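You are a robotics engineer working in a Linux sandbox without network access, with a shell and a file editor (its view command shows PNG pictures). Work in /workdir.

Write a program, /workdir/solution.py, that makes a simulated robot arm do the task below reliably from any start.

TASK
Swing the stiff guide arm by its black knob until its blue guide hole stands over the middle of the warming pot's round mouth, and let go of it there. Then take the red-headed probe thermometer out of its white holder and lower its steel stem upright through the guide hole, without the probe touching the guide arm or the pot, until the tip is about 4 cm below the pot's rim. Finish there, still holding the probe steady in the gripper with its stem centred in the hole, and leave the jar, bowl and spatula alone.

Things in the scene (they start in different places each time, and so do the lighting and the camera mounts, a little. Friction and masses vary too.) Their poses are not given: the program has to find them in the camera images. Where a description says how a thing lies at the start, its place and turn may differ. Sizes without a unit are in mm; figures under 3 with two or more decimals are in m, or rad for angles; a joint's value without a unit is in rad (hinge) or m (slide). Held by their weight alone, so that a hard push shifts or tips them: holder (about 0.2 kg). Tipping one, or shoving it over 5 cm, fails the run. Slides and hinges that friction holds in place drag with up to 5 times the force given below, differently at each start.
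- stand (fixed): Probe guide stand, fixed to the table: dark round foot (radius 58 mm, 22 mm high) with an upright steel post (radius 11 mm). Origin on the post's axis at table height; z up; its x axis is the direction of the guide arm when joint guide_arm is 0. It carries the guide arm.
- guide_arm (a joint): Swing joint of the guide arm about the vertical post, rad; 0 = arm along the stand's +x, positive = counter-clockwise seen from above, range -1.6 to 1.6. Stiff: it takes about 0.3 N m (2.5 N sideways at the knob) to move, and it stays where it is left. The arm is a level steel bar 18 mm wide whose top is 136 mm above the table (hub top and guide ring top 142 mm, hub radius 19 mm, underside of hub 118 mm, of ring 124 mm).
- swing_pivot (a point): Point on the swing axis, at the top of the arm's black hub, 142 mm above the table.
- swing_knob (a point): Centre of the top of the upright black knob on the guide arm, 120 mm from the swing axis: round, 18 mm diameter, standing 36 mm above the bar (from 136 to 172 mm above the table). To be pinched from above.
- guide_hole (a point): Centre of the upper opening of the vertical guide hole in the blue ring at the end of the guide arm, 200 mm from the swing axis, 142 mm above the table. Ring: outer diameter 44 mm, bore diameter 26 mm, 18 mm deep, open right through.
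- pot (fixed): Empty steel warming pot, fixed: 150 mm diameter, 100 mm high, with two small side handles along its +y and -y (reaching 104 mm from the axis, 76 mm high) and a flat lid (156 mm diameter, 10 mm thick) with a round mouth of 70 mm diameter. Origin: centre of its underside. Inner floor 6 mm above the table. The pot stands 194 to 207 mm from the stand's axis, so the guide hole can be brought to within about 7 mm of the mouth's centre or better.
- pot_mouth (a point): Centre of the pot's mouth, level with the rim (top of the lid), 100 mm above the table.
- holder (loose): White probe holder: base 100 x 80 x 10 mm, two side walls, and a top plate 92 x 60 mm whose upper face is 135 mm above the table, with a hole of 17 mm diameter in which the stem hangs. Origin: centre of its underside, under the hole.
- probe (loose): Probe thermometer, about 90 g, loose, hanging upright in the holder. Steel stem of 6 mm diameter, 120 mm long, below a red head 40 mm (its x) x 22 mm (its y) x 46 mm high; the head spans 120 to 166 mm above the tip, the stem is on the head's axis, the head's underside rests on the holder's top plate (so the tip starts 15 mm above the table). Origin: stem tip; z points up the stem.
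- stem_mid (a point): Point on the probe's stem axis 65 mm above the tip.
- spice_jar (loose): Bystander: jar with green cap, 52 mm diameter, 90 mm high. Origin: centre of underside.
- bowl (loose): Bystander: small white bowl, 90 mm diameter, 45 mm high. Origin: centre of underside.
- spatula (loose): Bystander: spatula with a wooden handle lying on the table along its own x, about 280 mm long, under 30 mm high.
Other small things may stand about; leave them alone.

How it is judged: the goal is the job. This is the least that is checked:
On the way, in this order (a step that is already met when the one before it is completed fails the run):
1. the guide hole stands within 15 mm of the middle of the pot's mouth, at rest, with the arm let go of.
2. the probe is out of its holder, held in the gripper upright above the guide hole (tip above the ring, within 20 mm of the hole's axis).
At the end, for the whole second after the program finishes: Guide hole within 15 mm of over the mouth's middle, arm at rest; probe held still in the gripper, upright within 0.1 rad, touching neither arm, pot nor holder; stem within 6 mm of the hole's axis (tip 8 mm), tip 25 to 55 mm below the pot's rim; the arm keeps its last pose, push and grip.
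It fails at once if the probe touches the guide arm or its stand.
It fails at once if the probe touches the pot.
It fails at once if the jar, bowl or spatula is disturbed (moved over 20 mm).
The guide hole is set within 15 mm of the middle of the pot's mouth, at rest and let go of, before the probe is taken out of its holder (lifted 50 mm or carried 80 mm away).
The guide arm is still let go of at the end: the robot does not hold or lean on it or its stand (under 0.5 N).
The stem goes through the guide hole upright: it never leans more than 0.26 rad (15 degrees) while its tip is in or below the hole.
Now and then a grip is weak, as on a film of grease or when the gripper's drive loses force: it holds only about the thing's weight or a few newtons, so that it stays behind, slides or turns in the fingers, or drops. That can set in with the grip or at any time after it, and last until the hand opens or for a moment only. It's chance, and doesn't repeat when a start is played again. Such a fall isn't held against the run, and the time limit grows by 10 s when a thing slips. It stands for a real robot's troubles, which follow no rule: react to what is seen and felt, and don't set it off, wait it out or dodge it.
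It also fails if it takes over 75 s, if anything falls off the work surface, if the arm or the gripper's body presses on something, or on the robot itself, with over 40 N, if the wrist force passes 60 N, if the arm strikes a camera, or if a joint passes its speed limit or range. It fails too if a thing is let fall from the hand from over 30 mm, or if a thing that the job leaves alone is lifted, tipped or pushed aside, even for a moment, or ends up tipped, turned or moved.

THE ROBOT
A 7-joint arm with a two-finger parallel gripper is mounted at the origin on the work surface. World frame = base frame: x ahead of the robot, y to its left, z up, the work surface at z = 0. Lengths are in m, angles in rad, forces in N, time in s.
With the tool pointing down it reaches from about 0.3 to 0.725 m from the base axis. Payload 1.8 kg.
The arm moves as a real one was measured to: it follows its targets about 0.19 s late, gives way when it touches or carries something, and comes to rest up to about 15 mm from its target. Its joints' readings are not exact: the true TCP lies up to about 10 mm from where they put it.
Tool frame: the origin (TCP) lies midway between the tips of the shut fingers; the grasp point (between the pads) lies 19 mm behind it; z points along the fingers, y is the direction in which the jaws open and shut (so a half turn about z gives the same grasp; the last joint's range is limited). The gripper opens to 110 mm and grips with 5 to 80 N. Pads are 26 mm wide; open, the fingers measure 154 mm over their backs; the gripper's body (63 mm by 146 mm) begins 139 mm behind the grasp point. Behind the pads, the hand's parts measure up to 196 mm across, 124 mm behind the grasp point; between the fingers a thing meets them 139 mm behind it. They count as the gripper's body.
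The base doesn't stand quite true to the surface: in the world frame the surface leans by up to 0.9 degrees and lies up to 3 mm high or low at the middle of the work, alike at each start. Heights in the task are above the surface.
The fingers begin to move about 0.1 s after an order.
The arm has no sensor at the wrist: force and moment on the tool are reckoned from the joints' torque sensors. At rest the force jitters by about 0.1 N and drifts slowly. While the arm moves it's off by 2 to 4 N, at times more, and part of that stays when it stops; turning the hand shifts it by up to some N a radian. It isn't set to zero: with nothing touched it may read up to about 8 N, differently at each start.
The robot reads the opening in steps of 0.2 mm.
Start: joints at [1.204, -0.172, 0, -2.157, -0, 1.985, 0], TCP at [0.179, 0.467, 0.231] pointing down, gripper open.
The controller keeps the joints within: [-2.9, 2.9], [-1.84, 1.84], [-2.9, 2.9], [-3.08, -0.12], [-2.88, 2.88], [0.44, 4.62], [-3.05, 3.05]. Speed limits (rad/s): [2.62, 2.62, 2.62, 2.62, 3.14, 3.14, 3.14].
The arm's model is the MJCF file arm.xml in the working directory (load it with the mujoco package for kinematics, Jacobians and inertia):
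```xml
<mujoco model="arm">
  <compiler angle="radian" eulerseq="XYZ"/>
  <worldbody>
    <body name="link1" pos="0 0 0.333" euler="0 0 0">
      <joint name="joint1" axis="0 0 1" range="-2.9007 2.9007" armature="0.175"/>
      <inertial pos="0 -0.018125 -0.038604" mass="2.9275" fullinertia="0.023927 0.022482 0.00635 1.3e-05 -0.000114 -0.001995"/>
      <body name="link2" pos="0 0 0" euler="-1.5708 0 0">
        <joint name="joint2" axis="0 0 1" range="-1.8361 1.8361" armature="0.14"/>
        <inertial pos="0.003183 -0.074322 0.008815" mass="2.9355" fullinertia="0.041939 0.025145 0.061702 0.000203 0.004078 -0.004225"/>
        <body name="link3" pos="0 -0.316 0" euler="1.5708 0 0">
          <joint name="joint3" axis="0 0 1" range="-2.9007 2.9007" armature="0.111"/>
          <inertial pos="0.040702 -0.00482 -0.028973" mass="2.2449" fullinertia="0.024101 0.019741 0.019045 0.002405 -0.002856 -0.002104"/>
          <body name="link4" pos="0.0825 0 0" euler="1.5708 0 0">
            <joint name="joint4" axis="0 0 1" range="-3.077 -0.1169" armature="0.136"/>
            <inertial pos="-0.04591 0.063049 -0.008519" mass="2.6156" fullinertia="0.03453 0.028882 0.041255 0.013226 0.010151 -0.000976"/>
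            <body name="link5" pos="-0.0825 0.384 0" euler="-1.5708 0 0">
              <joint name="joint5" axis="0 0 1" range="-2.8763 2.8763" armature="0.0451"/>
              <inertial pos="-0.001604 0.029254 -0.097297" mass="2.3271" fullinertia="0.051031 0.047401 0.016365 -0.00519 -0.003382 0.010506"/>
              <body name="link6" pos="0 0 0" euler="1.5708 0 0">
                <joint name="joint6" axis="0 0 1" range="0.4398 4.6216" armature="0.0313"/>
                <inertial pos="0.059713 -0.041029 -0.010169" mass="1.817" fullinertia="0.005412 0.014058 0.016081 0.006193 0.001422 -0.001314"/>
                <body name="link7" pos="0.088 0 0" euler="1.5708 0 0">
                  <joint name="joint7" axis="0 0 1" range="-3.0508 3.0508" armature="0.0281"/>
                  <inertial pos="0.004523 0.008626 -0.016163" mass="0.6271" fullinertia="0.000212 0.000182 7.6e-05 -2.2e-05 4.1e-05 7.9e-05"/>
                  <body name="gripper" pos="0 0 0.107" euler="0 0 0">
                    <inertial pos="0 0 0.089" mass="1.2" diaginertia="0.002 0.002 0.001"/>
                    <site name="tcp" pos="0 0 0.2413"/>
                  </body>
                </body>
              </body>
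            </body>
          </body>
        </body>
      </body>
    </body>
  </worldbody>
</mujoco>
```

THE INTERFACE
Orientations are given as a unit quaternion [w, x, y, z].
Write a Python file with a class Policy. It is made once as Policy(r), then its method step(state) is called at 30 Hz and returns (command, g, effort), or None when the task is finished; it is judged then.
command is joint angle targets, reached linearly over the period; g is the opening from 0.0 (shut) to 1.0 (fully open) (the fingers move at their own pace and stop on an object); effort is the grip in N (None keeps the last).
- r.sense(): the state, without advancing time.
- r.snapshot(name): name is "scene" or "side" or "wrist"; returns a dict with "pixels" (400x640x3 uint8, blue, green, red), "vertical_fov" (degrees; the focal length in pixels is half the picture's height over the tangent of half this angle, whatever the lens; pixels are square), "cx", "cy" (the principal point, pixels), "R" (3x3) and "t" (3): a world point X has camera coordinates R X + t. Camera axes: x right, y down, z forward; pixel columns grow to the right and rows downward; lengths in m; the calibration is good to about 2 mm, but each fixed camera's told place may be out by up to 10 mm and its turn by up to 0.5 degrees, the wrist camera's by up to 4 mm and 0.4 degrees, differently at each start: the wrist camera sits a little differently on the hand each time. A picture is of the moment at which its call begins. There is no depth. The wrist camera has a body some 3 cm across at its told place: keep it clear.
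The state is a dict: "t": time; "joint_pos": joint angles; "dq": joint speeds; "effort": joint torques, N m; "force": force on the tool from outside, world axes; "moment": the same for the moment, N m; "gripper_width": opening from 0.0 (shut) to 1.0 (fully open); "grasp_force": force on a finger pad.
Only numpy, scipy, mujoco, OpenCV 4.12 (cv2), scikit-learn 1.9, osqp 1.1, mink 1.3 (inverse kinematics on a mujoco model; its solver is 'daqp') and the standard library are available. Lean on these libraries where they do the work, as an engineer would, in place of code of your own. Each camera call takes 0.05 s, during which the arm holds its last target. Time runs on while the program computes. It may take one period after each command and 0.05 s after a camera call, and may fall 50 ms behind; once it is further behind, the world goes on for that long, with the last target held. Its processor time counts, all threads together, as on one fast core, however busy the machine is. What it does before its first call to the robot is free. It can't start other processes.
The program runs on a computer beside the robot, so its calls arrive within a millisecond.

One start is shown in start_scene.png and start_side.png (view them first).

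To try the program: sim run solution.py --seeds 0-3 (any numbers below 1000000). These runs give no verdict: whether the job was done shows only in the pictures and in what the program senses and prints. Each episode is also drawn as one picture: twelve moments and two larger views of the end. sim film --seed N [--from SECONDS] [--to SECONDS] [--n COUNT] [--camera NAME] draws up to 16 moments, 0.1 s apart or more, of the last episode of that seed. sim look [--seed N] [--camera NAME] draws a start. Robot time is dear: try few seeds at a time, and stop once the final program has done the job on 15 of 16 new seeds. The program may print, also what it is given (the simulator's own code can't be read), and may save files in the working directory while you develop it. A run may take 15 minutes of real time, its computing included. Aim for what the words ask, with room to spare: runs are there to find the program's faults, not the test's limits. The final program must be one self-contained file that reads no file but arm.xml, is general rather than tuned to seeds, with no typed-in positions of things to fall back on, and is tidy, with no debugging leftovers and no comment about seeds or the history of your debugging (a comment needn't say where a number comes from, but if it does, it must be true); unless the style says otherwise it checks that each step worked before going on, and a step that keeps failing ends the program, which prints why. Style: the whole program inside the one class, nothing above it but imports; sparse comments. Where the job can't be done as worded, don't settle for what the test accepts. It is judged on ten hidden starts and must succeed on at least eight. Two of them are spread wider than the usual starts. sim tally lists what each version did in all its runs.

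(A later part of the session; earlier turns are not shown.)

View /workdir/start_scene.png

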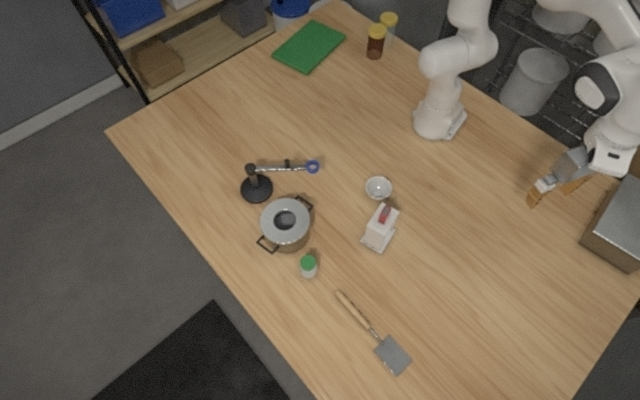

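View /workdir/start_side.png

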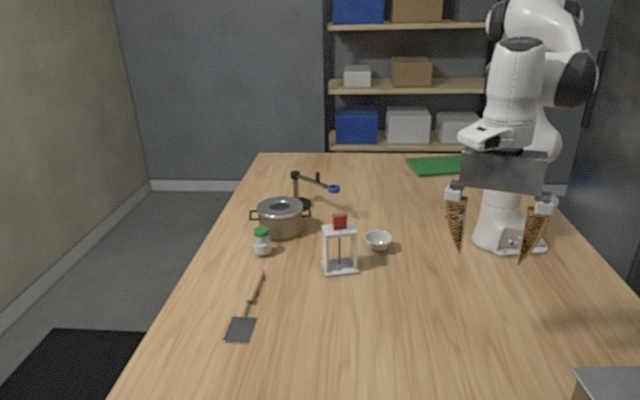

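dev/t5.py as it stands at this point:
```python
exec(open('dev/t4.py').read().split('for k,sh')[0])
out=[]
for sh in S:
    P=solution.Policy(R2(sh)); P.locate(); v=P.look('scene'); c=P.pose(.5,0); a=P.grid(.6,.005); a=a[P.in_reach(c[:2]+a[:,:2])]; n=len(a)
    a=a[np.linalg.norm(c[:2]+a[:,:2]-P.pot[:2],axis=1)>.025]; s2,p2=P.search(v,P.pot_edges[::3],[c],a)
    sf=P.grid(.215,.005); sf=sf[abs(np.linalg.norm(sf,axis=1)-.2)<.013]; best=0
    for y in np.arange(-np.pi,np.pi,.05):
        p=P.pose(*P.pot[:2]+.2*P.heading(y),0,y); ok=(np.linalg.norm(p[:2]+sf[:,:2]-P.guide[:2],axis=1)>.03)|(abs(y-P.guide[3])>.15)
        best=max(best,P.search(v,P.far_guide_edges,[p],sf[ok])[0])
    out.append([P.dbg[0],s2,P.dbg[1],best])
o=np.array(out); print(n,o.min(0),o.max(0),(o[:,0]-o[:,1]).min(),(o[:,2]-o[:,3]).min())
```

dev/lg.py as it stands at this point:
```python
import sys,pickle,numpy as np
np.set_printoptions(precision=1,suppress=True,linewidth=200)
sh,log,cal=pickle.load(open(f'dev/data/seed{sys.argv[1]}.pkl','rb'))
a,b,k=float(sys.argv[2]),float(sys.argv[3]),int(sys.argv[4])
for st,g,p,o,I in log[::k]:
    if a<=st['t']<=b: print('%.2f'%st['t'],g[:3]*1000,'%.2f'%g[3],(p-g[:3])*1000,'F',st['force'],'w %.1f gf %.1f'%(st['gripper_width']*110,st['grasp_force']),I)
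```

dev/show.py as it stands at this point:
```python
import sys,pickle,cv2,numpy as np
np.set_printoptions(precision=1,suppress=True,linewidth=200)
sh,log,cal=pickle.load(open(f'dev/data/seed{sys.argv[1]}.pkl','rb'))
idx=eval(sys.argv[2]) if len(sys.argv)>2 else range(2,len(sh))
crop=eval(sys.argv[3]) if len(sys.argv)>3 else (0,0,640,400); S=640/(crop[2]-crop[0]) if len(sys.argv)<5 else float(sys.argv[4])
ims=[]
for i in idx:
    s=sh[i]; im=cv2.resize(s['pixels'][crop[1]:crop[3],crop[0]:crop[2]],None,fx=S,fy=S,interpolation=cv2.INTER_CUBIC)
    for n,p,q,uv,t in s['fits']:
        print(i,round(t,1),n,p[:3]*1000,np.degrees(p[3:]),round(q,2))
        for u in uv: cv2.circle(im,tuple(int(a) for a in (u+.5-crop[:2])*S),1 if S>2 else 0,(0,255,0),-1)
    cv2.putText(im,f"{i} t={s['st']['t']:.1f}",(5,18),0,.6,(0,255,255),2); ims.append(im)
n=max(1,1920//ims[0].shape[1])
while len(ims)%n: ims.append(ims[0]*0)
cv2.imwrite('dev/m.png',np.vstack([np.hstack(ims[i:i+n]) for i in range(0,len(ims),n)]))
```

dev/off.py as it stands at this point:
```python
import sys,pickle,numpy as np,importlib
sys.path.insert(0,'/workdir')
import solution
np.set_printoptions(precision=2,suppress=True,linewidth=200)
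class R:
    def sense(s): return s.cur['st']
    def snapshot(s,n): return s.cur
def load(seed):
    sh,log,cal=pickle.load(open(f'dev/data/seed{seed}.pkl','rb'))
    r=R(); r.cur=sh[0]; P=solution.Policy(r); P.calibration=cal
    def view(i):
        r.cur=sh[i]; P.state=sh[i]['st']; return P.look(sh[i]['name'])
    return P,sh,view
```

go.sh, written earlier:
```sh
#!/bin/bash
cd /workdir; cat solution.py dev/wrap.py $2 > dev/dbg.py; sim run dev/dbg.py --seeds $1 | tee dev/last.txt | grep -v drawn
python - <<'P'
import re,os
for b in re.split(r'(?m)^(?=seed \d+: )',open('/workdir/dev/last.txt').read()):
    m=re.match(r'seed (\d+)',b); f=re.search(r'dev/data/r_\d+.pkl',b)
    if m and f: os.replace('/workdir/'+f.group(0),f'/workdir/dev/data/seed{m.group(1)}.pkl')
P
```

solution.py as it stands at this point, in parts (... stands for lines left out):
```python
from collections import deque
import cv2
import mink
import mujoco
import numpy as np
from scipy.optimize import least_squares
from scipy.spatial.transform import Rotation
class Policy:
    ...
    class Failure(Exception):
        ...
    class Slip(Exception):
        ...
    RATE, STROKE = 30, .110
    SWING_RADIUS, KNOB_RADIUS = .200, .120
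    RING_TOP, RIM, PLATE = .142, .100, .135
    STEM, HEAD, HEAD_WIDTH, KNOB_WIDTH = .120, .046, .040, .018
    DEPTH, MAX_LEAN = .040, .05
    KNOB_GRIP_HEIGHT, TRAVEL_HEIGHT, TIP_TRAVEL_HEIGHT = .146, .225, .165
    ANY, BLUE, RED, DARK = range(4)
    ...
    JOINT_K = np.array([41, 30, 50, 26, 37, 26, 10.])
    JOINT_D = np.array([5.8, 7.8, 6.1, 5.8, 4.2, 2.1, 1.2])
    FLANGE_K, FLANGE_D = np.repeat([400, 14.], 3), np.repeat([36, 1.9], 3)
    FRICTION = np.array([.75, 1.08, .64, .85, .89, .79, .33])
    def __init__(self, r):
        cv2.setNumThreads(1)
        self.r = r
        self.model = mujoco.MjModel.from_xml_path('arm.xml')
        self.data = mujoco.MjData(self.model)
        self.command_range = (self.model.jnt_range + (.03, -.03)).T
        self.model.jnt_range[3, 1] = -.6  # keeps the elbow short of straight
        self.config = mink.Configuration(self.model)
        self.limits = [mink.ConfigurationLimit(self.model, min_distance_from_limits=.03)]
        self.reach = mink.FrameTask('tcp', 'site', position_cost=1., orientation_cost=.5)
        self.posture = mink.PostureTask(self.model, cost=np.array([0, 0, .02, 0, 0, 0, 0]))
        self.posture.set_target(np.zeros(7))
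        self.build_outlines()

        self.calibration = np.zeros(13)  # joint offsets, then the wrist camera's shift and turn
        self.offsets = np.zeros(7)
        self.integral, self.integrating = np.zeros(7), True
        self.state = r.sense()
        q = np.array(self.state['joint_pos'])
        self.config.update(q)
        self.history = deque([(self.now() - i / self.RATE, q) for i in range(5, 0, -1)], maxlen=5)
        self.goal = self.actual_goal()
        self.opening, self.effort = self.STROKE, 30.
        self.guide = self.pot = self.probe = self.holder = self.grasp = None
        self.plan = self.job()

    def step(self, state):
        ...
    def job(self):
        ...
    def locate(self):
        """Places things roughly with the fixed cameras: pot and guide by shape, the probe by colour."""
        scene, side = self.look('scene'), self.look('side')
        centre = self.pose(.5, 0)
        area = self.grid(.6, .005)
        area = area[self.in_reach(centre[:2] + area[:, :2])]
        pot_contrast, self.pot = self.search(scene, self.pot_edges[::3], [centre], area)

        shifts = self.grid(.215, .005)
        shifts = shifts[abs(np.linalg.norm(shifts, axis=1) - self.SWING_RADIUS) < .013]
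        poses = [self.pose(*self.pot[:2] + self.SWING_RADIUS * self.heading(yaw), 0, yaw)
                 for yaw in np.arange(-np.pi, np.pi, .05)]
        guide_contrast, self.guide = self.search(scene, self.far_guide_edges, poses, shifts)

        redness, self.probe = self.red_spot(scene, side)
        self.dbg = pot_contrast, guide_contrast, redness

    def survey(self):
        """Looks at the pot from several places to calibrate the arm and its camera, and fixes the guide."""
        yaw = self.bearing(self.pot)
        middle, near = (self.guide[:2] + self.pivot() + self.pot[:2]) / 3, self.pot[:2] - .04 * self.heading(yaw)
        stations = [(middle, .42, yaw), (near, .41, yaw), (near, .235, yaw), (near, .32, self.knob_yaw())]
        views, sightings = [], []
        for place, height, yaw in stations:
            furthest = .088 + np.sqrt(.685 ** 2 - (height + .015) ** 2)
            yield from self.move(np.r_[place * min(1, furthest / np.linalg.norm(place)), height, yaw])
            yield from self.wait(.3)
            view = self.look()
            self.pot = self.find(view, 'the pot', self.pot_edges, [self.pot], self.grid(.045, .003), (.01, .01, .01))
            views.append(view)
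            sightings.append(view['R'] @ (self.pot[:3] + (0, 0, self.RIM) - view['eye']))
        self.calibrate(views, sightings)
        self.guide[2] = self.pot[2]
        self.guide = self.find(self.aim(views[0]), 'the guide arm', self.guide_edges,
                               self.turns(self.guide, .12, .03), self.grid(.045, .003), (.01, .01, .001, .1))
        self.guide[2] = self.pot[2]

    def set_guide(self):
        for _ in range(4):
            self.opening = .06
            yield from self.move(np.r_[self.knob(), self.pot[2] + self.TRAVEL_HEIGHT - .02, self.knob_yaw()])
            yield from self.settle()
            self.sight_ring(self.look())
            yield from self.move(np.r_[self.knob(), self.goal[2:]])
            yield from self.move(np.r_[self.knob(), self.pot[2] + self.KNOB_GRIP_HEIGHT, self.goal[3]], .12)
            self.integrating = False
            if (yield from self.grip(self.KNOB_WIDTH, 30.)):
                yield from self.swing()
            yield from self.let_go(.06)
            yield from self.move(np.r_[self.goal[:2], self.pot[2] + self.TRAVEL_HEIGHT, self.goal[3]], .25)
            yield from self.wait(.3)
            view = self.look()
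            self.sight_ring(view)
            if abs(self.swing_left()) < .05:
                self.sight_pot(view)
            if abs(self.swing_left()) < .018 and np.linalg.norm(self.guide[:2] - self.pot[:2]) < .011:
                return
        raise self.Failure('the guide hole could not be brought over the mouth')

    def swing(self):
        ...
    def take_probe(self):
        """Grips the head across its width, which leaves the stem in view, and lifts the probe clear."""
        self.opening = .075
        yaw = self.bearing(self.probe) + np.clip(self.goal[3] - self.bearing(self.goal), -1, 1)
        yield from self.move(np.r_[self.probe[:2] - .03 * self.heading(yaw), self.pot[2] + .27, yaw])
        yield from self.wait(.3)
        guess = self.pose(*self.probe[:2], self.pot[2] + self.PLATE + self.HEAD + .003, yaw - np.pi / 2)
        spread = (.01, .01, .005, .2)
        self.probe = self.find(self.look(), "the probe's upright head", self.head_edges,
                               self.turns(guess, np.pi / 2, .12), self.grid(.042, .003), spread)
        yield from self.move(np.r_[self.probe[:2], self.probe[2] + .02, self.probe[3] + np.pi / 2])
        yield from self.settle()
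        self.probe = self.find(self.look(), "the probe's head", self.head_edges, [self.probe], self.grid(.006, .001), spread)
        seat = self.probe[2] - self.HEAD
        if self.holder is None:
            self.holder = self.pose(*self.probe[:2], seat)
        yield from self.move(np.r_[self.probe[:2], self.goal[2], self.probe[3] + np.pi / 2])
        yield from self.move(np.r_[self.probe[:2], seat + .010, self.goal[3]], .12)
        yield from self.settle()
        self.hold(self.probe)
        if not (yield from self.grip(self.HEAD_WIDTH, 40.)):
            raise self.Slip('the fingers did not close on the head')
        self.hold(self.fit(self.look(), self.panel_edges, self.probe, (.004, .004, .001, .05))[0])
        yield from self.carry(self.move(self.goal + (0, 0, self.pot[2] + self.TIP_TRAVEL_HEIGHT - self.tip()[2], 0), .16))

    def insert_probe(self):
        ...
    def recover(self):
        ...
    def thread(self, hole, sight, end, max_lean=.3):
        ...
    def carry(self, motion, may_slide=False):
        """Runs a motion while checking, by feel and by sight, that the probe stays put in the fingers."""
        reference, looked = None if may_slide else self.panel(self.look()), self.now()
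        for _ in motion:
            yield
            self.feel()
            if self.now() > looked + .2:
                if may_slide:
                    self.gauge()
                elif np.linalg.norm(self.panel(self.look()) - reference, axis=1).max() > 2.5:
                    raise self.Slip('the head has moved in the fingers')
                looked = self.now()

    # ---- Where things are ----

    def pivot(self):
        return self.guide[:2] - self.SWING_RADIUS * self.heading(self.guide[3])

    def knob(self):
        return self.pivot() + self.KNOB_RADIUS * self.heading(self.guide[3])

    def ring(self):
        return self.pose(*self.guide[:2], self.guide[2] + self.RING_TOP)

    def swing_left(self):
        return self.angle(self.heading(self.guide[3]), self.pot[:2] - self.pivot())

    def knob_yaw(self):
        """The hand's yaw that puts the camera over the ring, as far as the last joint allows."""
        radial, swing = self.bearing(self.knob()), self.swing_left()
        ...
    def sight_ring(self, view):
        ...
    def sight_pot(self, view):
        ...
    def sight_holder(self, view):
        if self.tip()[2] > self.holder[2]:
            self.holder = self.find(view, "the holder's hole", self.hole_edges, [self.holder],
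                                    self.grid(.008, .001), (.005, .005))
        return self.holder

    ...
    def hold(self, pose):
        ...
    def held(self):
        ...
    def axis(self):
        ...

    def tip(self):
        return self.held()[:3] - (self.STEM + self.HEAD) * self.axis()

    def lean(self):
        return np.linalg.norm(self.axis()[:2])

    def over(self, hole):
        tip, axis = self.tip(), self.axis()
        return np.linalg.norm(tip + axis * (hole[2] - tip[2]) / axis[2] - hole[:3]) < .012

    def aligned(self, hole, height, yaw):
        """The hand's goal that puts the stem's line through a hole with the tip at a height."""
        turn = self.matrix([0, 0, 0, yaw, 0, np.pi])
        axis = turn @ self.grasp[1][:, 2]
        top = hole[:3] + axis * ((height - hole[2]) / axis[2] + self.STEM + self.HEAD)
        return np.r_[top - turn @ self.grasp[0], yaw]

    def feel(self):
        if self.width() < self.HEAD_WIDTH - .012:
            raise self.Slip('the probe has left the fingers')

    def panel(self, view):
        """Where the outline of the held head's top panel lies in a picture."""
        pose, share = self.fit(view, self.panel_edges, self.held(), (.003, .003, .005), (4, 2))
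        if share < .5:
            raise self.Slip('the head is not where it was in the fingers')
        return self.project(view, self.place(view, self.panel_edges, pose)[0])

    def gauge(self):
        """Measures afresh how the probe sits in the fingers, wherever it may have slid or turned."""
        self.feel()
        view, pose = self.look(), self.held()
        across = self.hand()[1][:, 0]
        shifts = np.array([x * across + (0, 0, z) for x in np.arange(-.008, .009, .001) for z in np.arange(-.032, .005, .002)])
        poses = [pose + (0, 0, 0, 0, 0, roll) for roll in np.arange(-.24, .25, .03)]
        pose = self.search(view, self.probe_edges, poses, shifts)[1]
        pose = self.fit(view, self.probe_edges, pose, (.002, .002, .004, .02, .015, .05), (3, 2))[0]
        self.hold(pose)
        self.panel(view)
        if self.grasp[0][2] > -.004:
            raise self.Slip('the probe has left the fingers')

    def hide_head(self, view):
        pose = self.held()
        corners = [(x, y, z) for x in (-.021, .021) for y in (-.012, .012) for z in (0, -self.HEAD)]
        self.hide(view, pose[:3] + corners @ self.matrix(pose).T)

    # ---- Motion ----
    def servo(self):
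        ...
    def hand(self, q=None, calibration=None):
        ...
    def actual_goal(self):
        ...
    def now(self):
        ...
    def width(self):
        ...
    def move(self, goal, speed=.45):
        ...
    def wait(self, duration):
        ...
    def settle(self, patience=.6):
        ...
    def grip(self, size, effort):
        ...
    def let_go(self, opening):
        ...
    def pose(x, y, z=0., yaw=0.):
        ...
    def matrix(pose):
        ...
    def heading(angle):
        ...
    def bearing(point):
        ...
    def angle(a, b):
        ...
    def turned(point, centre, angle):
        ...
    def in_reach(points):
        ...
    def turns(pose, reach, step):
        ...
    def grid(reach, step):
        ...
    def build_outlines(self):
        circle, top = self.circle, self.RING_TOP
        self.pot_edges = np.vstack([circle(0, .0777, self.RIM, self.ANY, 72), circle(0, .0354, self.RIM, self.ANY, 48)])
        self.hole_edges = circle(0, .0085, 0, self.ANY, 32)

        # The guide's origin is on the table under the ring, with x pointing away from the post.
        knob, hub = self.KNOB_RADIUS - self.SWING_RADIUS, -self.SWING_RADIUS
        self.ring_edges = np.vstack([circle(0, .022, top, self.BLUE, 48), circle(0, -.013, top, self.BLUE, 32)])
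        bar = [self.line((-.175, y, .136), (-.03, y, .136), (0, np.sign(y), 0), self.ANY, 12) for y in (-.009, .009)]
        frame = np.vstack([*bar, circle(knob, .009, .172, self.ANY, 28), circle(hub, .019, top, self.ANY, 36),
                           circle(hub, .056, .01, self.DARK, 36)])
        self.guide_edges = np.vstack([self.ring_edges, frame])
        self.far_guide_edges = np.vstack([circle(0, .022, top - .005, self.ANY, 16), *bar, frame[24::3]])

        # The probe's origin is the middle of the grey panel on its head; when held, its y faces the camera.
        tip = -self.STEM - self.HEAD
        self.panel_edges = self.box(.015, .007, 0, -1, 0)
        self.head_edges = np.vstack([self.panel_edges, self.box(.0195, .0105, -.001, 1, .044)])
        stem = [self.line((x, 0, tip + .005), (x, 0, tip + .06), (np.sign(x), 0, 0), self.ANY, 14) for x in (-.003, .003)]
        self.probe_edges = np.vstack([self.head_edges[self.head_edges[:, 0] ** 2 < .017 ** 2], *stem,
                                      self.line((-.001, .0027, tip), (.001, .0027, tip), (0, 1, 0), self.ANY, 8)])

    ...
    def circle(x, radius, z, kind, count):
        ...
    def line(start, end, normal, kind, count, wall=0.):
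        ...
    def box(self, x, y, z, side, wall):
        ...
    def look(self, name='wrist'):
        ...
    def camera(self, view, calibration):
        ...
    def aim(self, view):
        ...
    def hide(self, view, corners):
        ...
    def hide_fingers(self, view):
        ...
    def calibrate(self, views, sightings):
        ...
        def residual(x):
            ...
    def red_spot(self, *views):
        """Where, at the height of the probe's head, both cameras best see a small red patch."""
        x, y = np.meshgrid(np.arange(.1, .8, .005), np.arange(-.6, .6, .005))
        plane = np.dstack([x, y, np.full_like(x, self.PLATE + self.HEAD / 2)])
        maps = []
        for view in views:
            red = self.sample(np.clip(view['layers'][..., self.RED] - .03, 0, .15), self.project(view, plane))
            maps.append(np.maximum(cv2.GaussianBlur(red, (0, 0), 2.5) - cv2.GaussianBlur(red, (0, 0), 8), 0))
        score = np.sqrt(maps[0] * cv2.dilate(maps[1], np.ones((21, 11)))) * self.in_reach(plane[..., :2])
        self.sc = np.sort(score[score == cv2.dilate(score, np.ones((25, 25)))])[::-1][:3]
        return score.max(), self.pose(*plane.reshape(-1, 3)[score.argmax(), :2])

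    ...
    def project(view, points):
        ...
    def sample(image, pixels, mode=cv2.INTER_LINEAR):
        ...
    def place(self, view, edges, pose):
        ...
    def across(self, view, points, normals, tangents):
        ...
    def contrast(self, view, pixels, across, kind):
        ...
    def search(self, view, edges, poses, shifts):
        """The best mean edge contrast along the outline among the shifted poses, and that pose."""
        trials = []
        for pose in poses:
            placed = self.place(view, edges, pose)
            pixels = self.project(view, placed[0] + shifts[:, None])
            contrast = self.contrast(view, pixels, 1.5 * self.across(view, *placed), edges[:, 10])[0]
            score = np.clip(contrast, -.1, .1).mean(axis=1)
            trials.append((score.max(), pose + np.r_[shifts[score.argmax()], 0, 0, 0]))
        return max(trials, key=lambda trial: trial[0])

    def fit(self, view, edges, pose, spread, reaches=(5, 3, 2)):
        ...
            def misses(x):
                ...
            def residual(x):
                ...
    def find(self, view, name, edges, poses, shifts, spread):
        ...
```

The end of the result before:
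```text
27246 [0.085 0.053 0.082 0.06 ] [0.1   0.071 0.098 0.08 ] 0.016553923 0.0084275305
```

```bash
cd /workdir; cp solution.py dev/keep.py; for c in .15 .2 .3; do sed "s/np.clip(contrast, -.1, .1)/np.clip(contrast, -$c, $c)/" dev/keep.py > solution.py; echo $c; python dev/t5.py; done; cp dev/keep.py solution.py
```

```text
.15
27246 [0.097 0.062 0.103 0.073] [0.15  0.089 0.136 0.104] 0.014374763 0.01427114
.2
27246 [0.101 0.066 0.115 0.076] [0.199 0.099 0.16  0.124] 0.005219385 0.013577759
.3
27246 [0.105 0.066 0.085 0.076] [0.261 0.112 0.181 0.137] 0.004725851 0.0024989992
```

```bash
cd /workdir; python - <<'E'
s=open('solution.py').read()
def between(a,b,new):
    global s
    i=s.index(a); j=s.index(b,i); s=s[:i]+new+s[j:]
def rep(a,b):
    global s
    assert s.count(a)==1,(a,s.count(a)); s=s.replace(a,b)
rep("np.clip(contrast, -.1, .1)","np.clip(contrast, -.12, .12)")
rep("        self.dbg = pot_contrast, guide_contrast, redness\n","""        if min(pot_contrast, guide_contrast) < .07 or redness < .004:
            raise self.Failure('the fixed cameras do not show the pot, the guide and the probe')
""")
between("        self.sc = ","        return score.max()","")
rep("cv2.dilate(maps[1], np.ones((21, 11))))","(cv2.dilate(maps[1], np.ones((21, 11))) + .001))")
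between("        yield from self.carry(self.move(self.goal + (0, 0, self.pot[2] + self.TIP","    # ---- Where things are",'''        yield from self.carry(self.draw_out(self.nearest_hole()))

    def draw_out(self, hole):
        if self.off_centre(hole) > .004:
            yield from self.move(self.aligned(hole, self.tip()[2] + .01, self.goal[3]), .1)
        for _ in self.move(self.aligned(hole, self.pot[2] + self.TIP_TRAVEL_HEIGHT, self.goal[3]), .16):
            if self.state['grasp_force'] < .6 * self.effort and hole is self.holder:
                raise self.Slip('the grip is weak')
            yield

    def insert_probe(self):
        ring, end = self.ring(), self.pot[2] + self.RIM - self.DEPTH
        yield from self.carry(self.approach(ring))
        stops = [height for height in (ring[2] + .015, ring[2] - .025) if height < self.tip()[2] + .015]
        yield from self.carry(self.thread(ring, self.sight_ring, [*stops, end], self.MAX_LEAN))
        if abs(self.tip()[2] - end) > .006 or np.linalg.norm(self.guide[:2] - self.pot[:2]) > .013:
            raise self.Failure('the probe did not end where it should')

    def recover(self):
        """After a slip, returns True if the grip still serves, or else opens the hand for a new one."""
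        try:
            self.gauge()
            before = self.grasp[0]
            yield from self.wait(.25)
            self.gauge()
            steady = np.linalg.norm(self.grasp[0] - before) < .0015 and self.grasp[0][2] < -.015
            if steady and self.lean() < self.MAX_LEAN and self.off_centre(self.holder) > .012:
                return True
            yield from self.carry(self.put_back(), may_slide=True)
        except self.Slip as slip:
            print('Slip:', slip)
            if self.in_fingers() and self.goal[2] > self.nearest_hole()[2] + .05:
                raise self.Failure('the probe sits too badly in the fingers to be put back')
        self.probe = self.nearest_hole()
        yield from self.let_go(.075)
        yield from self.move(np.r_[self.goal[:2], max(self.goal[2], self.pot[2] + self.TRAVEL_HEIGHT), self.goal[3]], .25)
        return False

    def put_back(self):
        yield from self.approach(self.holder)
        if self.tip()[2] > self.holder[2] - .005:
            yield from self.thread(self.holder, self.sight_holder, [self.holder[2] + .015], .3)
        yield from self.move(self.aligned(self.holder, self.holder[2] - self.STEM + .002, self.goal[3]), .16)
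        yield from self.wait(.2)

    def approach(self, hole):
        if self.off_centre(hole) < .012:
            return
        rise = self.pot[2] + self.TIP_TRAVEL_HEIGHT - self.tip()[2]
        if rise > .004:
            yield from self.move(self.goal + np.r_[self.axis() * (rise + .01), 0], .16)
        yaw = self.goal[3] + self.bearing(hole) - self.bearing(self.goal)
        yield from self.move(np.r_[self.aligned(hole, hole[2] + .015, yaw)[:2], self.goal[2], yaw])

    def thread(self, hole, sight, heights, max_lean):
        """Takes the tip along a hole's axis to each height in turn, re-centring the stem by sight."""
        for height in heights:
            for tolerance in (.0015, .002, .0025, .003):
                yield from self.move(self.aligned(hole, height, self.goal[3]), .1)
                yield from self.settle(.3)
                view = self.look()
                self.panel(view)
                if height > hole[2]:
                    self.hold(self.fit(view, self.probe_edges, self.held(), (.001, .001, .0005, .02, .015, .015))[0])
                if self.lean() > max_lean:
                    raise self.Slip('the probe has turned in the fingers')
                self.hide_head(view)
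                hole = sight(view)
                if self.off_centre(hole) < tolerance:
                    break
            else:
                raise self.Failure('the stem could not be centred in the hole')

    def carry(self, motion, may_slide=False):
        """Runs a motion while checking, by feel and by sight, that the probe stays put in the fingers."""
        looked = self.now()
        for _ in motion:
            yield
            if not self.in_fingers():
                raise self.Slip('the probe has left the fingers')
            if self.now() > looked + .2:
                if may_slide:
                    self.gauge()
                elif np.linalg.norm(self.panel(self.look()) - self.panel_pixels, axis=1).max() > 2.5:
                    raise self.Slip('the head has moved in the fingers')
                looked = self.now()

''')
rep("        self.hold(self.fit(self.look(), self.panel_edges, self.probe, (.004, .004, .001, .05))[0])\n","""        view = self.look()
        self.hold(self.fit(view, self.panel_edges, self.probe, (.004, .004, .001, .05), (8, 4, 2))[0])
        self.panel_pixels = self.panel(view)
""")
rep("self.holder = self.grasp = None","self.holder = self.grasp = self.panel_pixels = None")
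rep("""    def swing_left(self):""","""    def nearest_hole(self):
        return min(self.holder, self.ring(), key=lambda hole: np.linalg.norm(hole[:2] - self.goal[:2]))

    def swing_left(self):""")
between("        if self.tip()[2] > self.holder[2]:\n","        return self.holder\n","""        self.holder = self.find(view, "the holder's hole", self.hole_edges, [self.holder], self.grid(.008, .001), (.005, .005))
""")
between("    def over(self","    def aligned",'''    def off_centre(self, hole):
        tip, axis = self.tip(), self.axis()
        return np.linalg.norm(tip + axis * (hole[2] - tip[2]) / axis[2] - hole[:3])

''')
between("    def feel(self","    def panel(",'''    def in_fingers(self):
        return self.width() > self.HEAD_WIDTH - .012

''')
rep("        self.feel()\n        view, pose","        if not self.in_fingers():\n            raise self.Slip('the probe has left the fingers')\n        view, pose")
between("        self.panel(view)\n        if self.grasp","    def hide_head","        self.panel_pixels = self.panel(view)\n\n")
open('solution.py','w').write(s)
E
mk(){ cat > dev/inj_$1.py <<E

_B2 = Policy
class Policy(_B2):
    n = None
    def step(s, st):
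        out = super().step(st)
        if out and s.n is None and s.grasp is not None and s.opening == 0 and ($2): s.n = $3; print('inject', st['t'], s.tip())
        if out and s.n: s.n -= 1; return out[0], $4, $5
        return out
E
}
mk lift "s.tip()[2] > .07" 6 .5 40
mk ring "s.off_centre(s.ring()) < .01 and s.tip()[2] < .11" 6 .5 40
mk slide "s.off_centre(s.holder) > .06" 2 .37 5
mk weak "s.tip()[2] > .09" 40 0 8
for t in "8 lift" "109 ring" "119 slide" "113 weak"; do set -- $t; dev/go.sh $1 dev/inj_$2.py; done; python dev/sum.py '[8,109,119,113]'
```

```text
seed 8: ran (26.34 s, 1.07 s of it while the program computed)
  peaks (forces smoothed over 0.04 s; joint_speed as a share of its limit): {'wrist_N': 6.45, 'joint_speed': 0.55}
  printed:
    inject 24.5417 [0.4606 0.3206 0.0761]
    Slip: the grip is weak
    Slip: the head is not where it was in the fingers
    Stopped: the probe sits too badly in the fingers to be put back
    dev/data/r_1799214741497948.pkl cal [ 0.  -0.   0.  -0.6 16.3 -5.7 -5.9  0.6  1.3 -0.   2.2  0.5 -1.9]
1 run
seed 109: ran (41.46 s, 1.16 s of it while the program computed)
  peaks (forces smoothed over 0.04 s; joint_speed as a share of its limit): {'wrist_N': 8.92, 'joint_speed': 0.55}
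  printed:
    inject 28.875 [0.6996 0.0403 0.1087]
    Slip: the head is not where it was in the fingers
    Slip: the probe has left the fingers
    dev/data/r_1799214793882660.pkl cal [-0.   0.3  1.1  0.6 13.8 -7.1 -7.3 -1.3 -1.8 -0.   6.7 -2.6 -1.3]
1 run
seed 119: ran (33.16 s, 1.12 s of it while the program computed)
  peaks (forces smoothed over 0.04 s; joint_speed as a share of its limit): {'wrist_N': 9.13, 'joint_speed': 0.55}
  printed:
    inject 27.2917 [0.5607 0.2804 0.1667]
    dev/data/r_1799214845531792.pkl cal [ 0.   0.8  1.1 -0.4 14.5 -7.3 -7.3  2.6  0.2 -0.   3.9  4.7 -1.8]
1 run
seed 113: ran (48.38 s, 1.25 s of it while the program computed)
  peaks (forces smoothed over 0.04 s; joint_speed as a share of its limit): {'wrist_N': 6.49, 'joint_speed': 0.55}
  printed:
    inject 25.0583 [0.5843 0.3667 0.0904]
    Slip: the grip is weak
    Slip: the grip is weak
    dev/data/r_1799214899163022.pkl cal [ 0.  -0.3 -1.4 -3.4 17.7 -3.5 -1.2 -2.3 -0.2  0.   4.  -3.9 -0.3]
1 run
8 T 25.0 ring-pot [0.4 1.3] stem [-85.5 371.1] tip [-83.  357.1] depth 10.1 tilt 0.276 potz -0.3 headz 0.9 gf 0.0 {'guide': 0.62, 'head': 0.96, 'panel': 0.28, 'pot': 0.6, 'probe': 0.33, 'ring': 0.74}
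109 T 40.0 ring-pot [ 0.3 -0.4] stem [-0.5  0.4] tip [-0.1 -0.5] depth 38.7 tilt 0.012 potz 2.2 headz 0.9 gf 0.0 {'guide': 0.64, 'head': 0.79, 'panel': 0.0, 'pot': 0.61, 'probe': 0.68, 'ring': 0.8}
119 T 31.7 ring-pot [-0.3 -5.1] stem [-0.7  0.3] tip [-1.2 -0.1] depth 39.6 tilt 0.008 potz 2.2 headz 0.8 gf 0.1 {'guide': 0.6, 'head': 0.85, 'panel': 1.0, 'pot': 0.63, 'probe': 0.95, 'ring': 0.75}
113 T 46.9 ring-pot [ 0.8 -2.6] stem [0.7 0.7] tip [ 1.2 -0.9] depth 37.7 tilt 0.020 potz -3.2 headz -0.9 gf 8.0 {'guide': 0.67, 'head': 0.79, 'panel': 0.97, 'pot': 0.65, 'probe': 0.48, 'ring': 0.81}
```

```bash
cd /workdir; python dev/lg.py 113 24.8 40 9 | cut -c1-100; python dev/show.py 113 | grep probe_e;  python dev/show.py 113 "[i for i,s in enumerate(sh) if any(f[0]=='probe_edges' for f in s['fits'])][:12]" '(220,130,400,320)' 2.5 >/dev/null
```

View /workdir/dev/m.png

```text
24.88 [585.9 366.6 206.7] 2.12 [ -0.6  -0.2 -16.2] F [-3.1  0.  -3.6] w 38.0 gf 39.9 [ 0.7 -0.8  0.5
25.27 [586.2 366.6 240.4] 2.12 [-0.1  0.3  6.5] F [-4.   0.7  2.9] w 39.4 gf 8.0 [ 0.7 -0.8  0.5 -0.
25.62 [586.2 366.6 236.4] 2.12 [-1.9 -0.9 -1.1] F [-5.  -0.8 -1.3] w 39.4 gf 8.0 [ 0.6 -0.8  0.5 -0.
25.98 [586.1 366.5 187.2] 2.12 [ 0.4  0.6 25.6] F [-4.3  1.6  0.2] w 39.4 gf 8.0 [ 0.6 -0.8  0.5 -0.
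26.38 [586.  366.4 148.3] 2.12 [-0.3  0.1  5.2] F [-3.6 -0.8 -2.4] w 39.4 gf 8.0 [ 0.6 -0.9  0.5 -0.
26.73 [586.  366.4 145.4] 2.12 [-0.5  0.   0.9] F [-4.2 -0.8 -1.2] w 38.0 gf 39.9 [ 0.6 -0.9  0.5 -0
27.07 [585.4 366.4 145.9] 2.12 [-0.3 -0.2 -0.5] F [-4.3 -0.1 -2. ] w 38.0 gf 39.9 [ 0.6 -0.9  0.5 -0
27.38 [585.4 366.4 145.9] 2.12 [-0.3 -0.2 -0.3] F [-4.6 -0.2 -1.3] w 63.0 gf 0.0 [ 0.6 -0.9  0.5 -0.
27.68 [585.4 366.4 145.9] 2.12 [-0.3 -0.2 -0.3] F [-4.8 -0.1 -1.4] w 74.9 gf 0.0 [ 0.6 -1.   0.5 -0.
27.98 [585.4 366.4 184.4] 2.12 [  0.7   0.5 -22.1] F [-4.7  1.7 -4.1] w 74.9 gf 0.0 [ 0.6 -1.   0.5 
28.27 [585.4 366.4 221.7] 2.12 [0.4 0.3 1.8] F [-5.  -1.2  1.3] w 74.9 gf 0.0 [ 0.5 -0.8  0.6 -0.2 -
28.57 [585.3 359.1 232.8] 1.99 [ -0.4   5.2 -11.1] F [-5.2  1.6 -1.3] w 74.9 gf 0.0 [ 0.5 -0.8  0.5 
28.88 [585.  339.6 262.4] 1.61 [ 0.9  4.5 -4.9] F [-2.1  1.   0.1] w 74.9 gf 0.0 [ 0.5 -0.8  0.6 -0.
29.18 [585.  336.7 266.8] 1.56 [-0.6  0.3  0.9] F [-2.7  0.6 -0. ] w 74.9 gf 0.0 [ 0.6 -0.6  0.6 -0.
29.58 [585.  337.2 265.5] 1.57 [-0.5  0.1  1.1] F [-2.2  0.5 -0.3] w 74.9 gf 0.0 [ 0.6 -0.6  0.6 -0.
29.88 [584.4 353.2 227.5] 1.88 [ 0.6 -7.4 19.3] F [-2.5  0.4  0.2] w 74.9 gf 0.0 [ 0.6 -0.5  0.6 -0.
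30.18 [584.  366.1 196.9] 2.12 [-0.4 -0.2  0.6] F [-5.2  0.3 -2.8] w 74.9 gf 0.0 [ 0.6 -0.6  0.5 -0.
30.48 [584.  366.2 196.7] 2.12 [1.  0.5 1.9] F [-5.1 -0.9 -1.2] w 74.9 gf 0.0 [ 0.5 -0.6  0.5 -0.3 -
30.83 [584.1 366.  196.7] 2.12 [0.6 0.5 0.6] F [-5.6 -0.1 -1.9] w 74.9 gf 0.0 [ 0.5 -0.5  0.5 -0.4 -
31.13 [584.2 365.8 193.7] 2.12 [0.5 0.5 3.5] F [-5.2 -0.3 -0.9] w 74.9 gf 0.0 [ 0.6 -0.5  0.5 -0.4 -
31.43 [584.2 365.8 164.7] 2.12 [-0.5 -0.1 12.3] F [-5.8  0.9  1.2] w 74.9 gf 0.0 [ 0.5 -0.4  0.5 -0.
31.73 [584.2 365.8 144. ] 2.12 [-0.4 -0.1  1.7] F [-4.3  0.5  0.7] w 74.9 gf 0.0 [ 0.5 -0.5  0.5 -0.
32.03 [584.2 365.8 143.7] 2.12 [-0.   0.1  0.1] F [-3.7  0.5  0.7] w 74.9 gf 0.0 [ 0.5 -0.5  0.5 -0.
32.33 [584.2 365.8 143.7] 2.12 [0.  0.1 0.1] F [-3.6  1.   2.7] w 38.0 gf 42.0 [ 0.5 -0.5  0.5 -0.4 
32.73 [584.2 365.8 143.8] 2.12 [0.  0.2 0. ] F [-4.   0.5  0.9] w 39.0 gf 14.5 [ 0.5 -0.5  0.5 -0.4 
33.08 [588.  364.3 141. ] 2.12 [-2.9  1.4  2.4] F [-5.4  0.9  2.5] w 39.0 gf 14.5 [ 0.5 -0.5  0.5 -0
33.43 [588.  364.3 141.1] 2.12 [0.2 0.1 1.3] F [-4.   0.2  0.8] w 39.0 gf 14.5 [ 0.5 -0.3  0.5 -0.5 
33.78 [588.2 364.4 142.4] 2.12 [-0.4 -0.3  0.1] F [-4.   0.3  0.9] w 39.0 gf 14.5 [ 0.5 -0.3  0.5 -0
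34.08 [588.2 364.4 142.4] 2.12 [-0.4 -0.3  0.1] F [-4.3  0.1  0.6] w 69.3 gf 0.0 [ 0.5 -0.2  0.5 -0.
34.38 [588.2 364.4 143.1] 2.12 [-0.4 -0.2 -0.6] F [-4.2  0.1  0.4] w 74.9 gf 0.0 [ 0.5 -0.2  0.5 -0.
34.68 [588.2 364.4 188.3] 2.12 [  0.1   0.1 -24.6] F [-4.5  1.4 -3.4] w 74.9 gf 0.0 [ 0.5 -0.3  0.5 
34.98 [588.2 364.4 221.8] 2.12 [0.3 0.2 2.1] F [-5.7 -0.8  0.6] w 74.9 gf 0.0 [ 0.5 -0.2  0.5 -0.5 -
35.28 [587.4 357.6 232.8] 1.98 [ -0.3   4.8 -11.8] F [-4.1 -0.  -2.7] w 74.9 gf 0.0 [ 0.5 -0.3  0.5 
35.58 [585.3 339.3 262.5] 1.61 [ 1.1  4.2 -5.7] F [-3.8  0.2 -0.8] w 74.9 gf 0.0 [ 0.5 -0.4  0.5 -0.
35.88 [585.  336.7 266.8] 1.56 [-0.5  0.   0.3] F [-2.1  2.1 -0.7] w 74.9 gf 0.0 [ 0.6 -0.2  0.5 -0.
36.30 [585.  337.2 265.4] 1.57 [-0.6 -0.5  0.7] F [-3.3  0.1  0.3] w 74.9 gf 0.0 [ 0.6 -0.3  0.5 -0.
36.60 [585.6 352.4 227.6] 1.88 [-0.1 -6.7 18.7] F [-3.3  0.3  0. ] w 74.9 gf 0.0 [ 0.7 -0.2  0.5 -0.
36.90 [586.1 364.5 197.4] 2.12 [-0.3 -0.3  0. ] F [-4.   0.6 -3.1] w 74.9 gf 0.0 [ 0.6 -0.4  0.5 -0.
37.20 [586.1 364.5 197.3] 2.12 [0.9 0.7 1.8] F [-4.8  0.4 -0.1] w 74.9 gf 0.0 [ 0.6 -0.4  0.4 -0.4 -
37.55 [586.1 364.5 197.3] 2.12 [0.5 0.6 0.2] F [-3.5  1.  -0.2] w 74.9 gf 0.0 [ 0.6 -0.3  0.4 -0.5 -
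37.85 [586.1 364.4 190. ] 2.12 [-0.1  0.2  6.2] F [-3.5  0.5  1. ] w 74.9 gf 0.0 [ 0.6 -0.3  0.4 -0.
38.15 [586.1 364.4 157.9] 2.12 [-0.4 -0.  10.8] F [-5.3  0.1 -0.7] w 74.9 gf 0.0 [ 0.5 -0.3  0.4 -0.
38.45 [586.1 364.4 144.5] 2.12 [-0.3  0.  -0.2] F [-3.8  0.  -0.5] w 74.9 gf 0.0 [ 0.5 -0.4  0.4 -0.
38.75 [586.1 364.4 144.5] 2.12 [-0.1  0.2 -0.2] F [-4.1 -0.8 -0.4] w 74.9 gf 0.0 [ 0.5 -0.4  0.4 -0.
39.05 [586.1 364.4 144.5] 2.12 [-0.1  0.2 -0.1] F [-3.6 -1.2 -0.1] w 37.9 gf 40.0 [ 0.5 -0.4  0.4 -0
39.45 [586.2 364.6 153.2] 2.12 [-0.7 -0.3 -7.4] F [-3.3 -0.4 -2.6] w 37.9 gf 40.0 [ 0.5 -0.5  0.4 -0
39.80 [586.2 365.3 192. ] 2.12 [  0.3  -0.4 -15.3] F [-4.9  0.4 -2.8] w 37.9 gf 40.0 [ 0.5 -0.7  0.4
22 25.1 probe_edges [583.7 367.7 263.4] [32.2 -0.8 -1.3] 0.95
23 25.4 probe_edges [585.4 366.8 278.8] [32.2 -1.1  0.2] 0.9
24 25.7 probe_edges [583.4 366.  272.7] [32.1 -0.7 -0.2] 0.9
25 26.0 probe_edges [584.3 368.3 253.1] [32.4 -0.8 -2.4] 0.73
26 26.2 probe_edges [583.1 367.  208.9] [32.  -0.6  1.8] 0.48
27 26.5 probe_edges [583.7 367.8 189.2] [31.9 -1.   2.2] 0.57
28 26.7 probe_edges [583.6 367.3 186.1] [32.  -0.9  2. ] 0.59
32 32.5 probe_edges [582.2 367.1 184.8] [31.5  0.   1.7] 0.55
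33 32.9 probe_edges [582.2 367.1 184.9] [31.7 -0.1  1.7] 0.54
34 33.1 probe_edges [585.1 366.5 184.8] [31.6 -0.2  2.7] 0.58
35 33.4 probe_edges [585.8 366.5 185.7] [31.6 -0.4  3. ] 0.54
55 43.9 probe_edges [ 454.  -184.6  320.1] [-23.   -0.8  -0.9] 0.97
58 44.4 probe_edges [ 451.8 -182.3  319.8] [-22.3  -0.7  -0.9] 0.97
```

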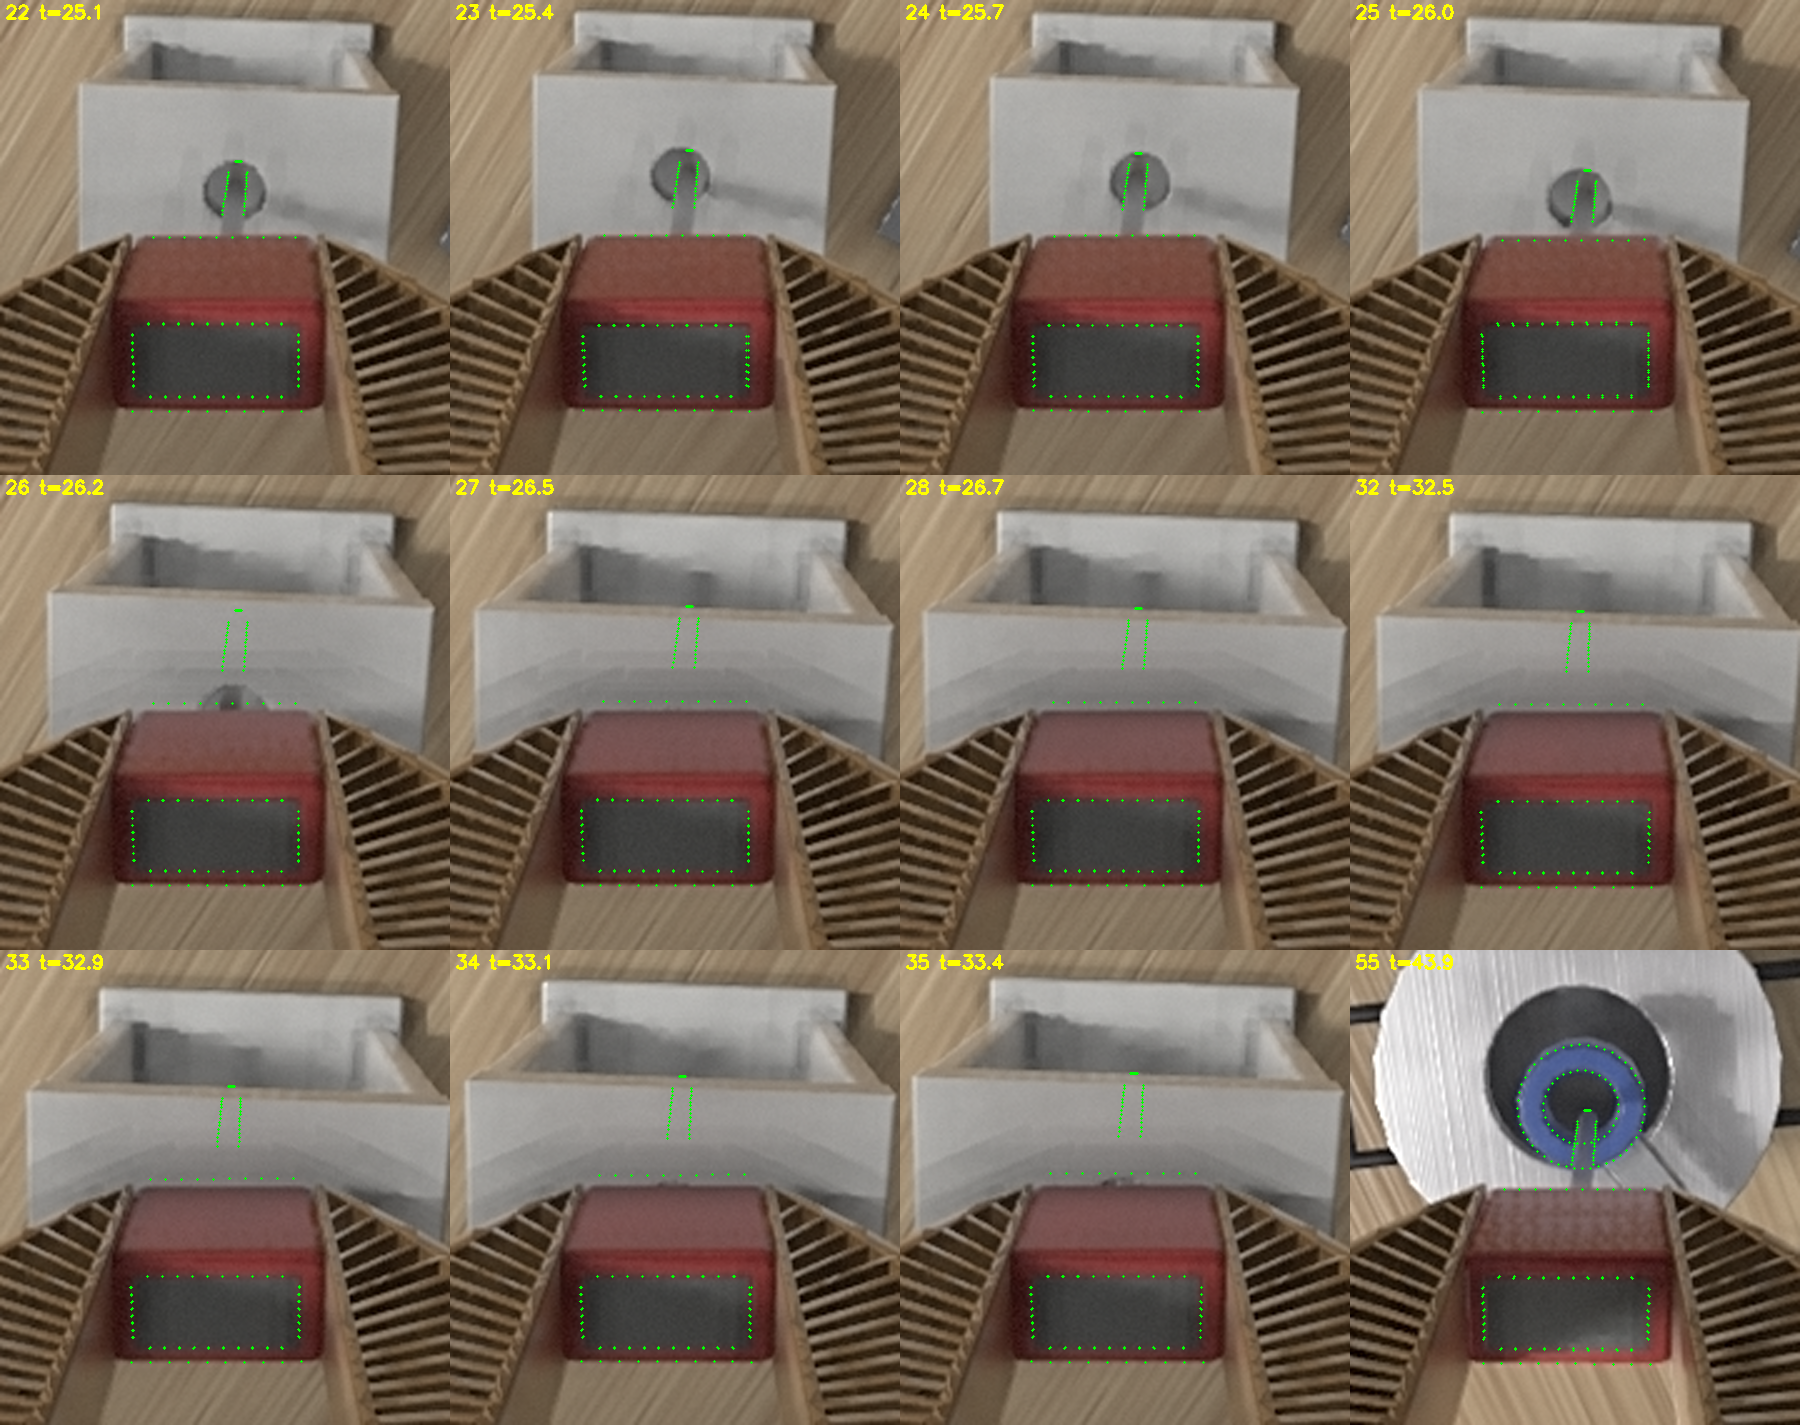

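```bash
cd /workdir; python - <<'E'
s=open('solution.py').read()
def between(a,b,new):
    global s
    i=s.index(a); j=s.index(b,i); s=s[:i]+new+s[j:]
def rep(a,b):
    global s
    assert s.count(a)==1,(a,s.count(a)); s=s.replace(a,b)
between("        pose = self.search(view, self.probe_edges","        self.panel_pixels = self.panel(view)\n\n    def hide_head","""        pose = self.search(view, self.held_edges, poses, shifts)[1]
        self.hold(self.fit(view, self.held_edges, pose, (.002, .002, .004, .02, .002, .05), (4, 2))[0])
""")
rep("""        self.probe_edges = np.vstack([self.head_edges[self.head_edges[:, 0] ** 2 < .017 ** 2], *stem,
""","""        self.probe_edges = np.vstack([self.held_edges, *stem,
""")
rep("        stem = [self.line(","        self.held_edges = self.head_edges[abs(self.head_edges[:, 0]) < .017]\n        stem = [self.line(")
rep("""            print('Slip:', slip)
            if self.in_fingers()""","""            print('Slip:', slip)
            yield from self.wait(.6)
            if self.in_fingers()""")
rep("""            self.gauge()
            before = self.grasp[0]""","""            yield from self.wait(.1)
            self.gauge()
            before = self.grasp[0]""")
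open('solution.py','w').write(s)
E
python - <<'E'
import sys; sys.path.insert(0,'/workdir/dev')
import os; os.chdir('/workdir')
from off import *
for seed,a,b,ref in ((113,22,36,55),(119,25,50,None)):
    P,sh,view=load(seed); P.opening=0
    i0=next(i for i,s in enumerate(sh) if any(f[0]=='panel_edges' for f in s['fits'])); view(i0); P.hold(sh[i0]['fits'][0][1])
    for i in list(range(a,min(b,len(sh)),2)):
        P.r.cur=sh[i]; P.state=sh[i]['st']
        if 30<P.width()<42: P.gauge(); print(seed,i,P.grasp[0]*1000,np.degrees(P.held()[4:]))
E
mk(){ cat > dev/inj_$1.py <<E

_B2 = Policy
class Policy(_B2):
    n = None
    def step(s, st):
        out = super().step(st)
        if out and s.n is None and s.grasp is not None and s.opening == 0 and ($2): s.n = $3; print('inject', st['t'], s.tip())
        if out and s.n: s.n -= 1; return out[0], $4, $5
        return out
    def gauge(s):
        super().gauge(); print('  gauge %.1f' % s.now(), s.grasp[0], '%.3f' % s.lean())
E
}
mk lift "s.tip()[2] > .05" 6 .5 40
mk slide "s.off_centre(s.holder) > .06" 3 .39 40
for t in "8 lift" "119 slide"; do set -- $t; dev/go.sh $1 dev/inj_$2.py; done; python dev/sum.py '[8,119]'
```

```text
seed 8: ran (39.15 s, 1.15 s of it while the program computed)
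  peaks (forces smoothed over 0.04 s; joint_speed as a share of its limit): {'wrist_N': 6.4, 'joint_speed': 0.55}
  printed:
    inject 24.3917 [0.4613 0.321  0.0536]
    Slip: the grip is weak
    Slip: the head is not where it was in the fingers
    dev/data/r_1799214973075812.pkl cal [ 0.   0.   0.1 -0.7 16.4 -5.9 -5.8  0.6  1.3 -0.   2.2  0.4 -1.9]
1 run
seed 119: ran (31.86 s, 1.12 s of it while the program computed)
  peaks (forces smoothed over 0.04 s; joint_speed as a share of its limit): {'wrist_N': 9.23, 'joint_speed': 0.55}
  printed:
    inject 27.1167 [0.5606 0.2804 0.1668]
    Slip: the head is not where it was in the fingers
    Slip: the probe has left the fingers
    Stopped: the probe's upright head is not seen where it should be
    dev/data/r_1799215003959852.pkl cal [ 0.   0.7  1.1 -0.3 14.6 -7.3 -7.2  2.7  0.2 -0.   3.9  4.6 -1.8]
1 run
8 T 37.6 ring-pot [0.  0.7] stem [0.2 0.1] tip [ 0.6 -0.9] depth 39.4 tilt 0.013 potz -0.3 headz 0.6 gf 0.0 {'guide': 0.63, 'head': 0.97, 'held': 0.32, 'panel': 0.25, 'pot': 0.63, 'probe': 0.95, 'ring': 0.76}
119 incomplete {'guide_edges': np.float64(0.61), 'panel_edges': np.float64(0.44), 'head_edges': 0.0, 'pot_edges': np.float64(0.67), 'ring_edges': np.float64(0.71)}
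```

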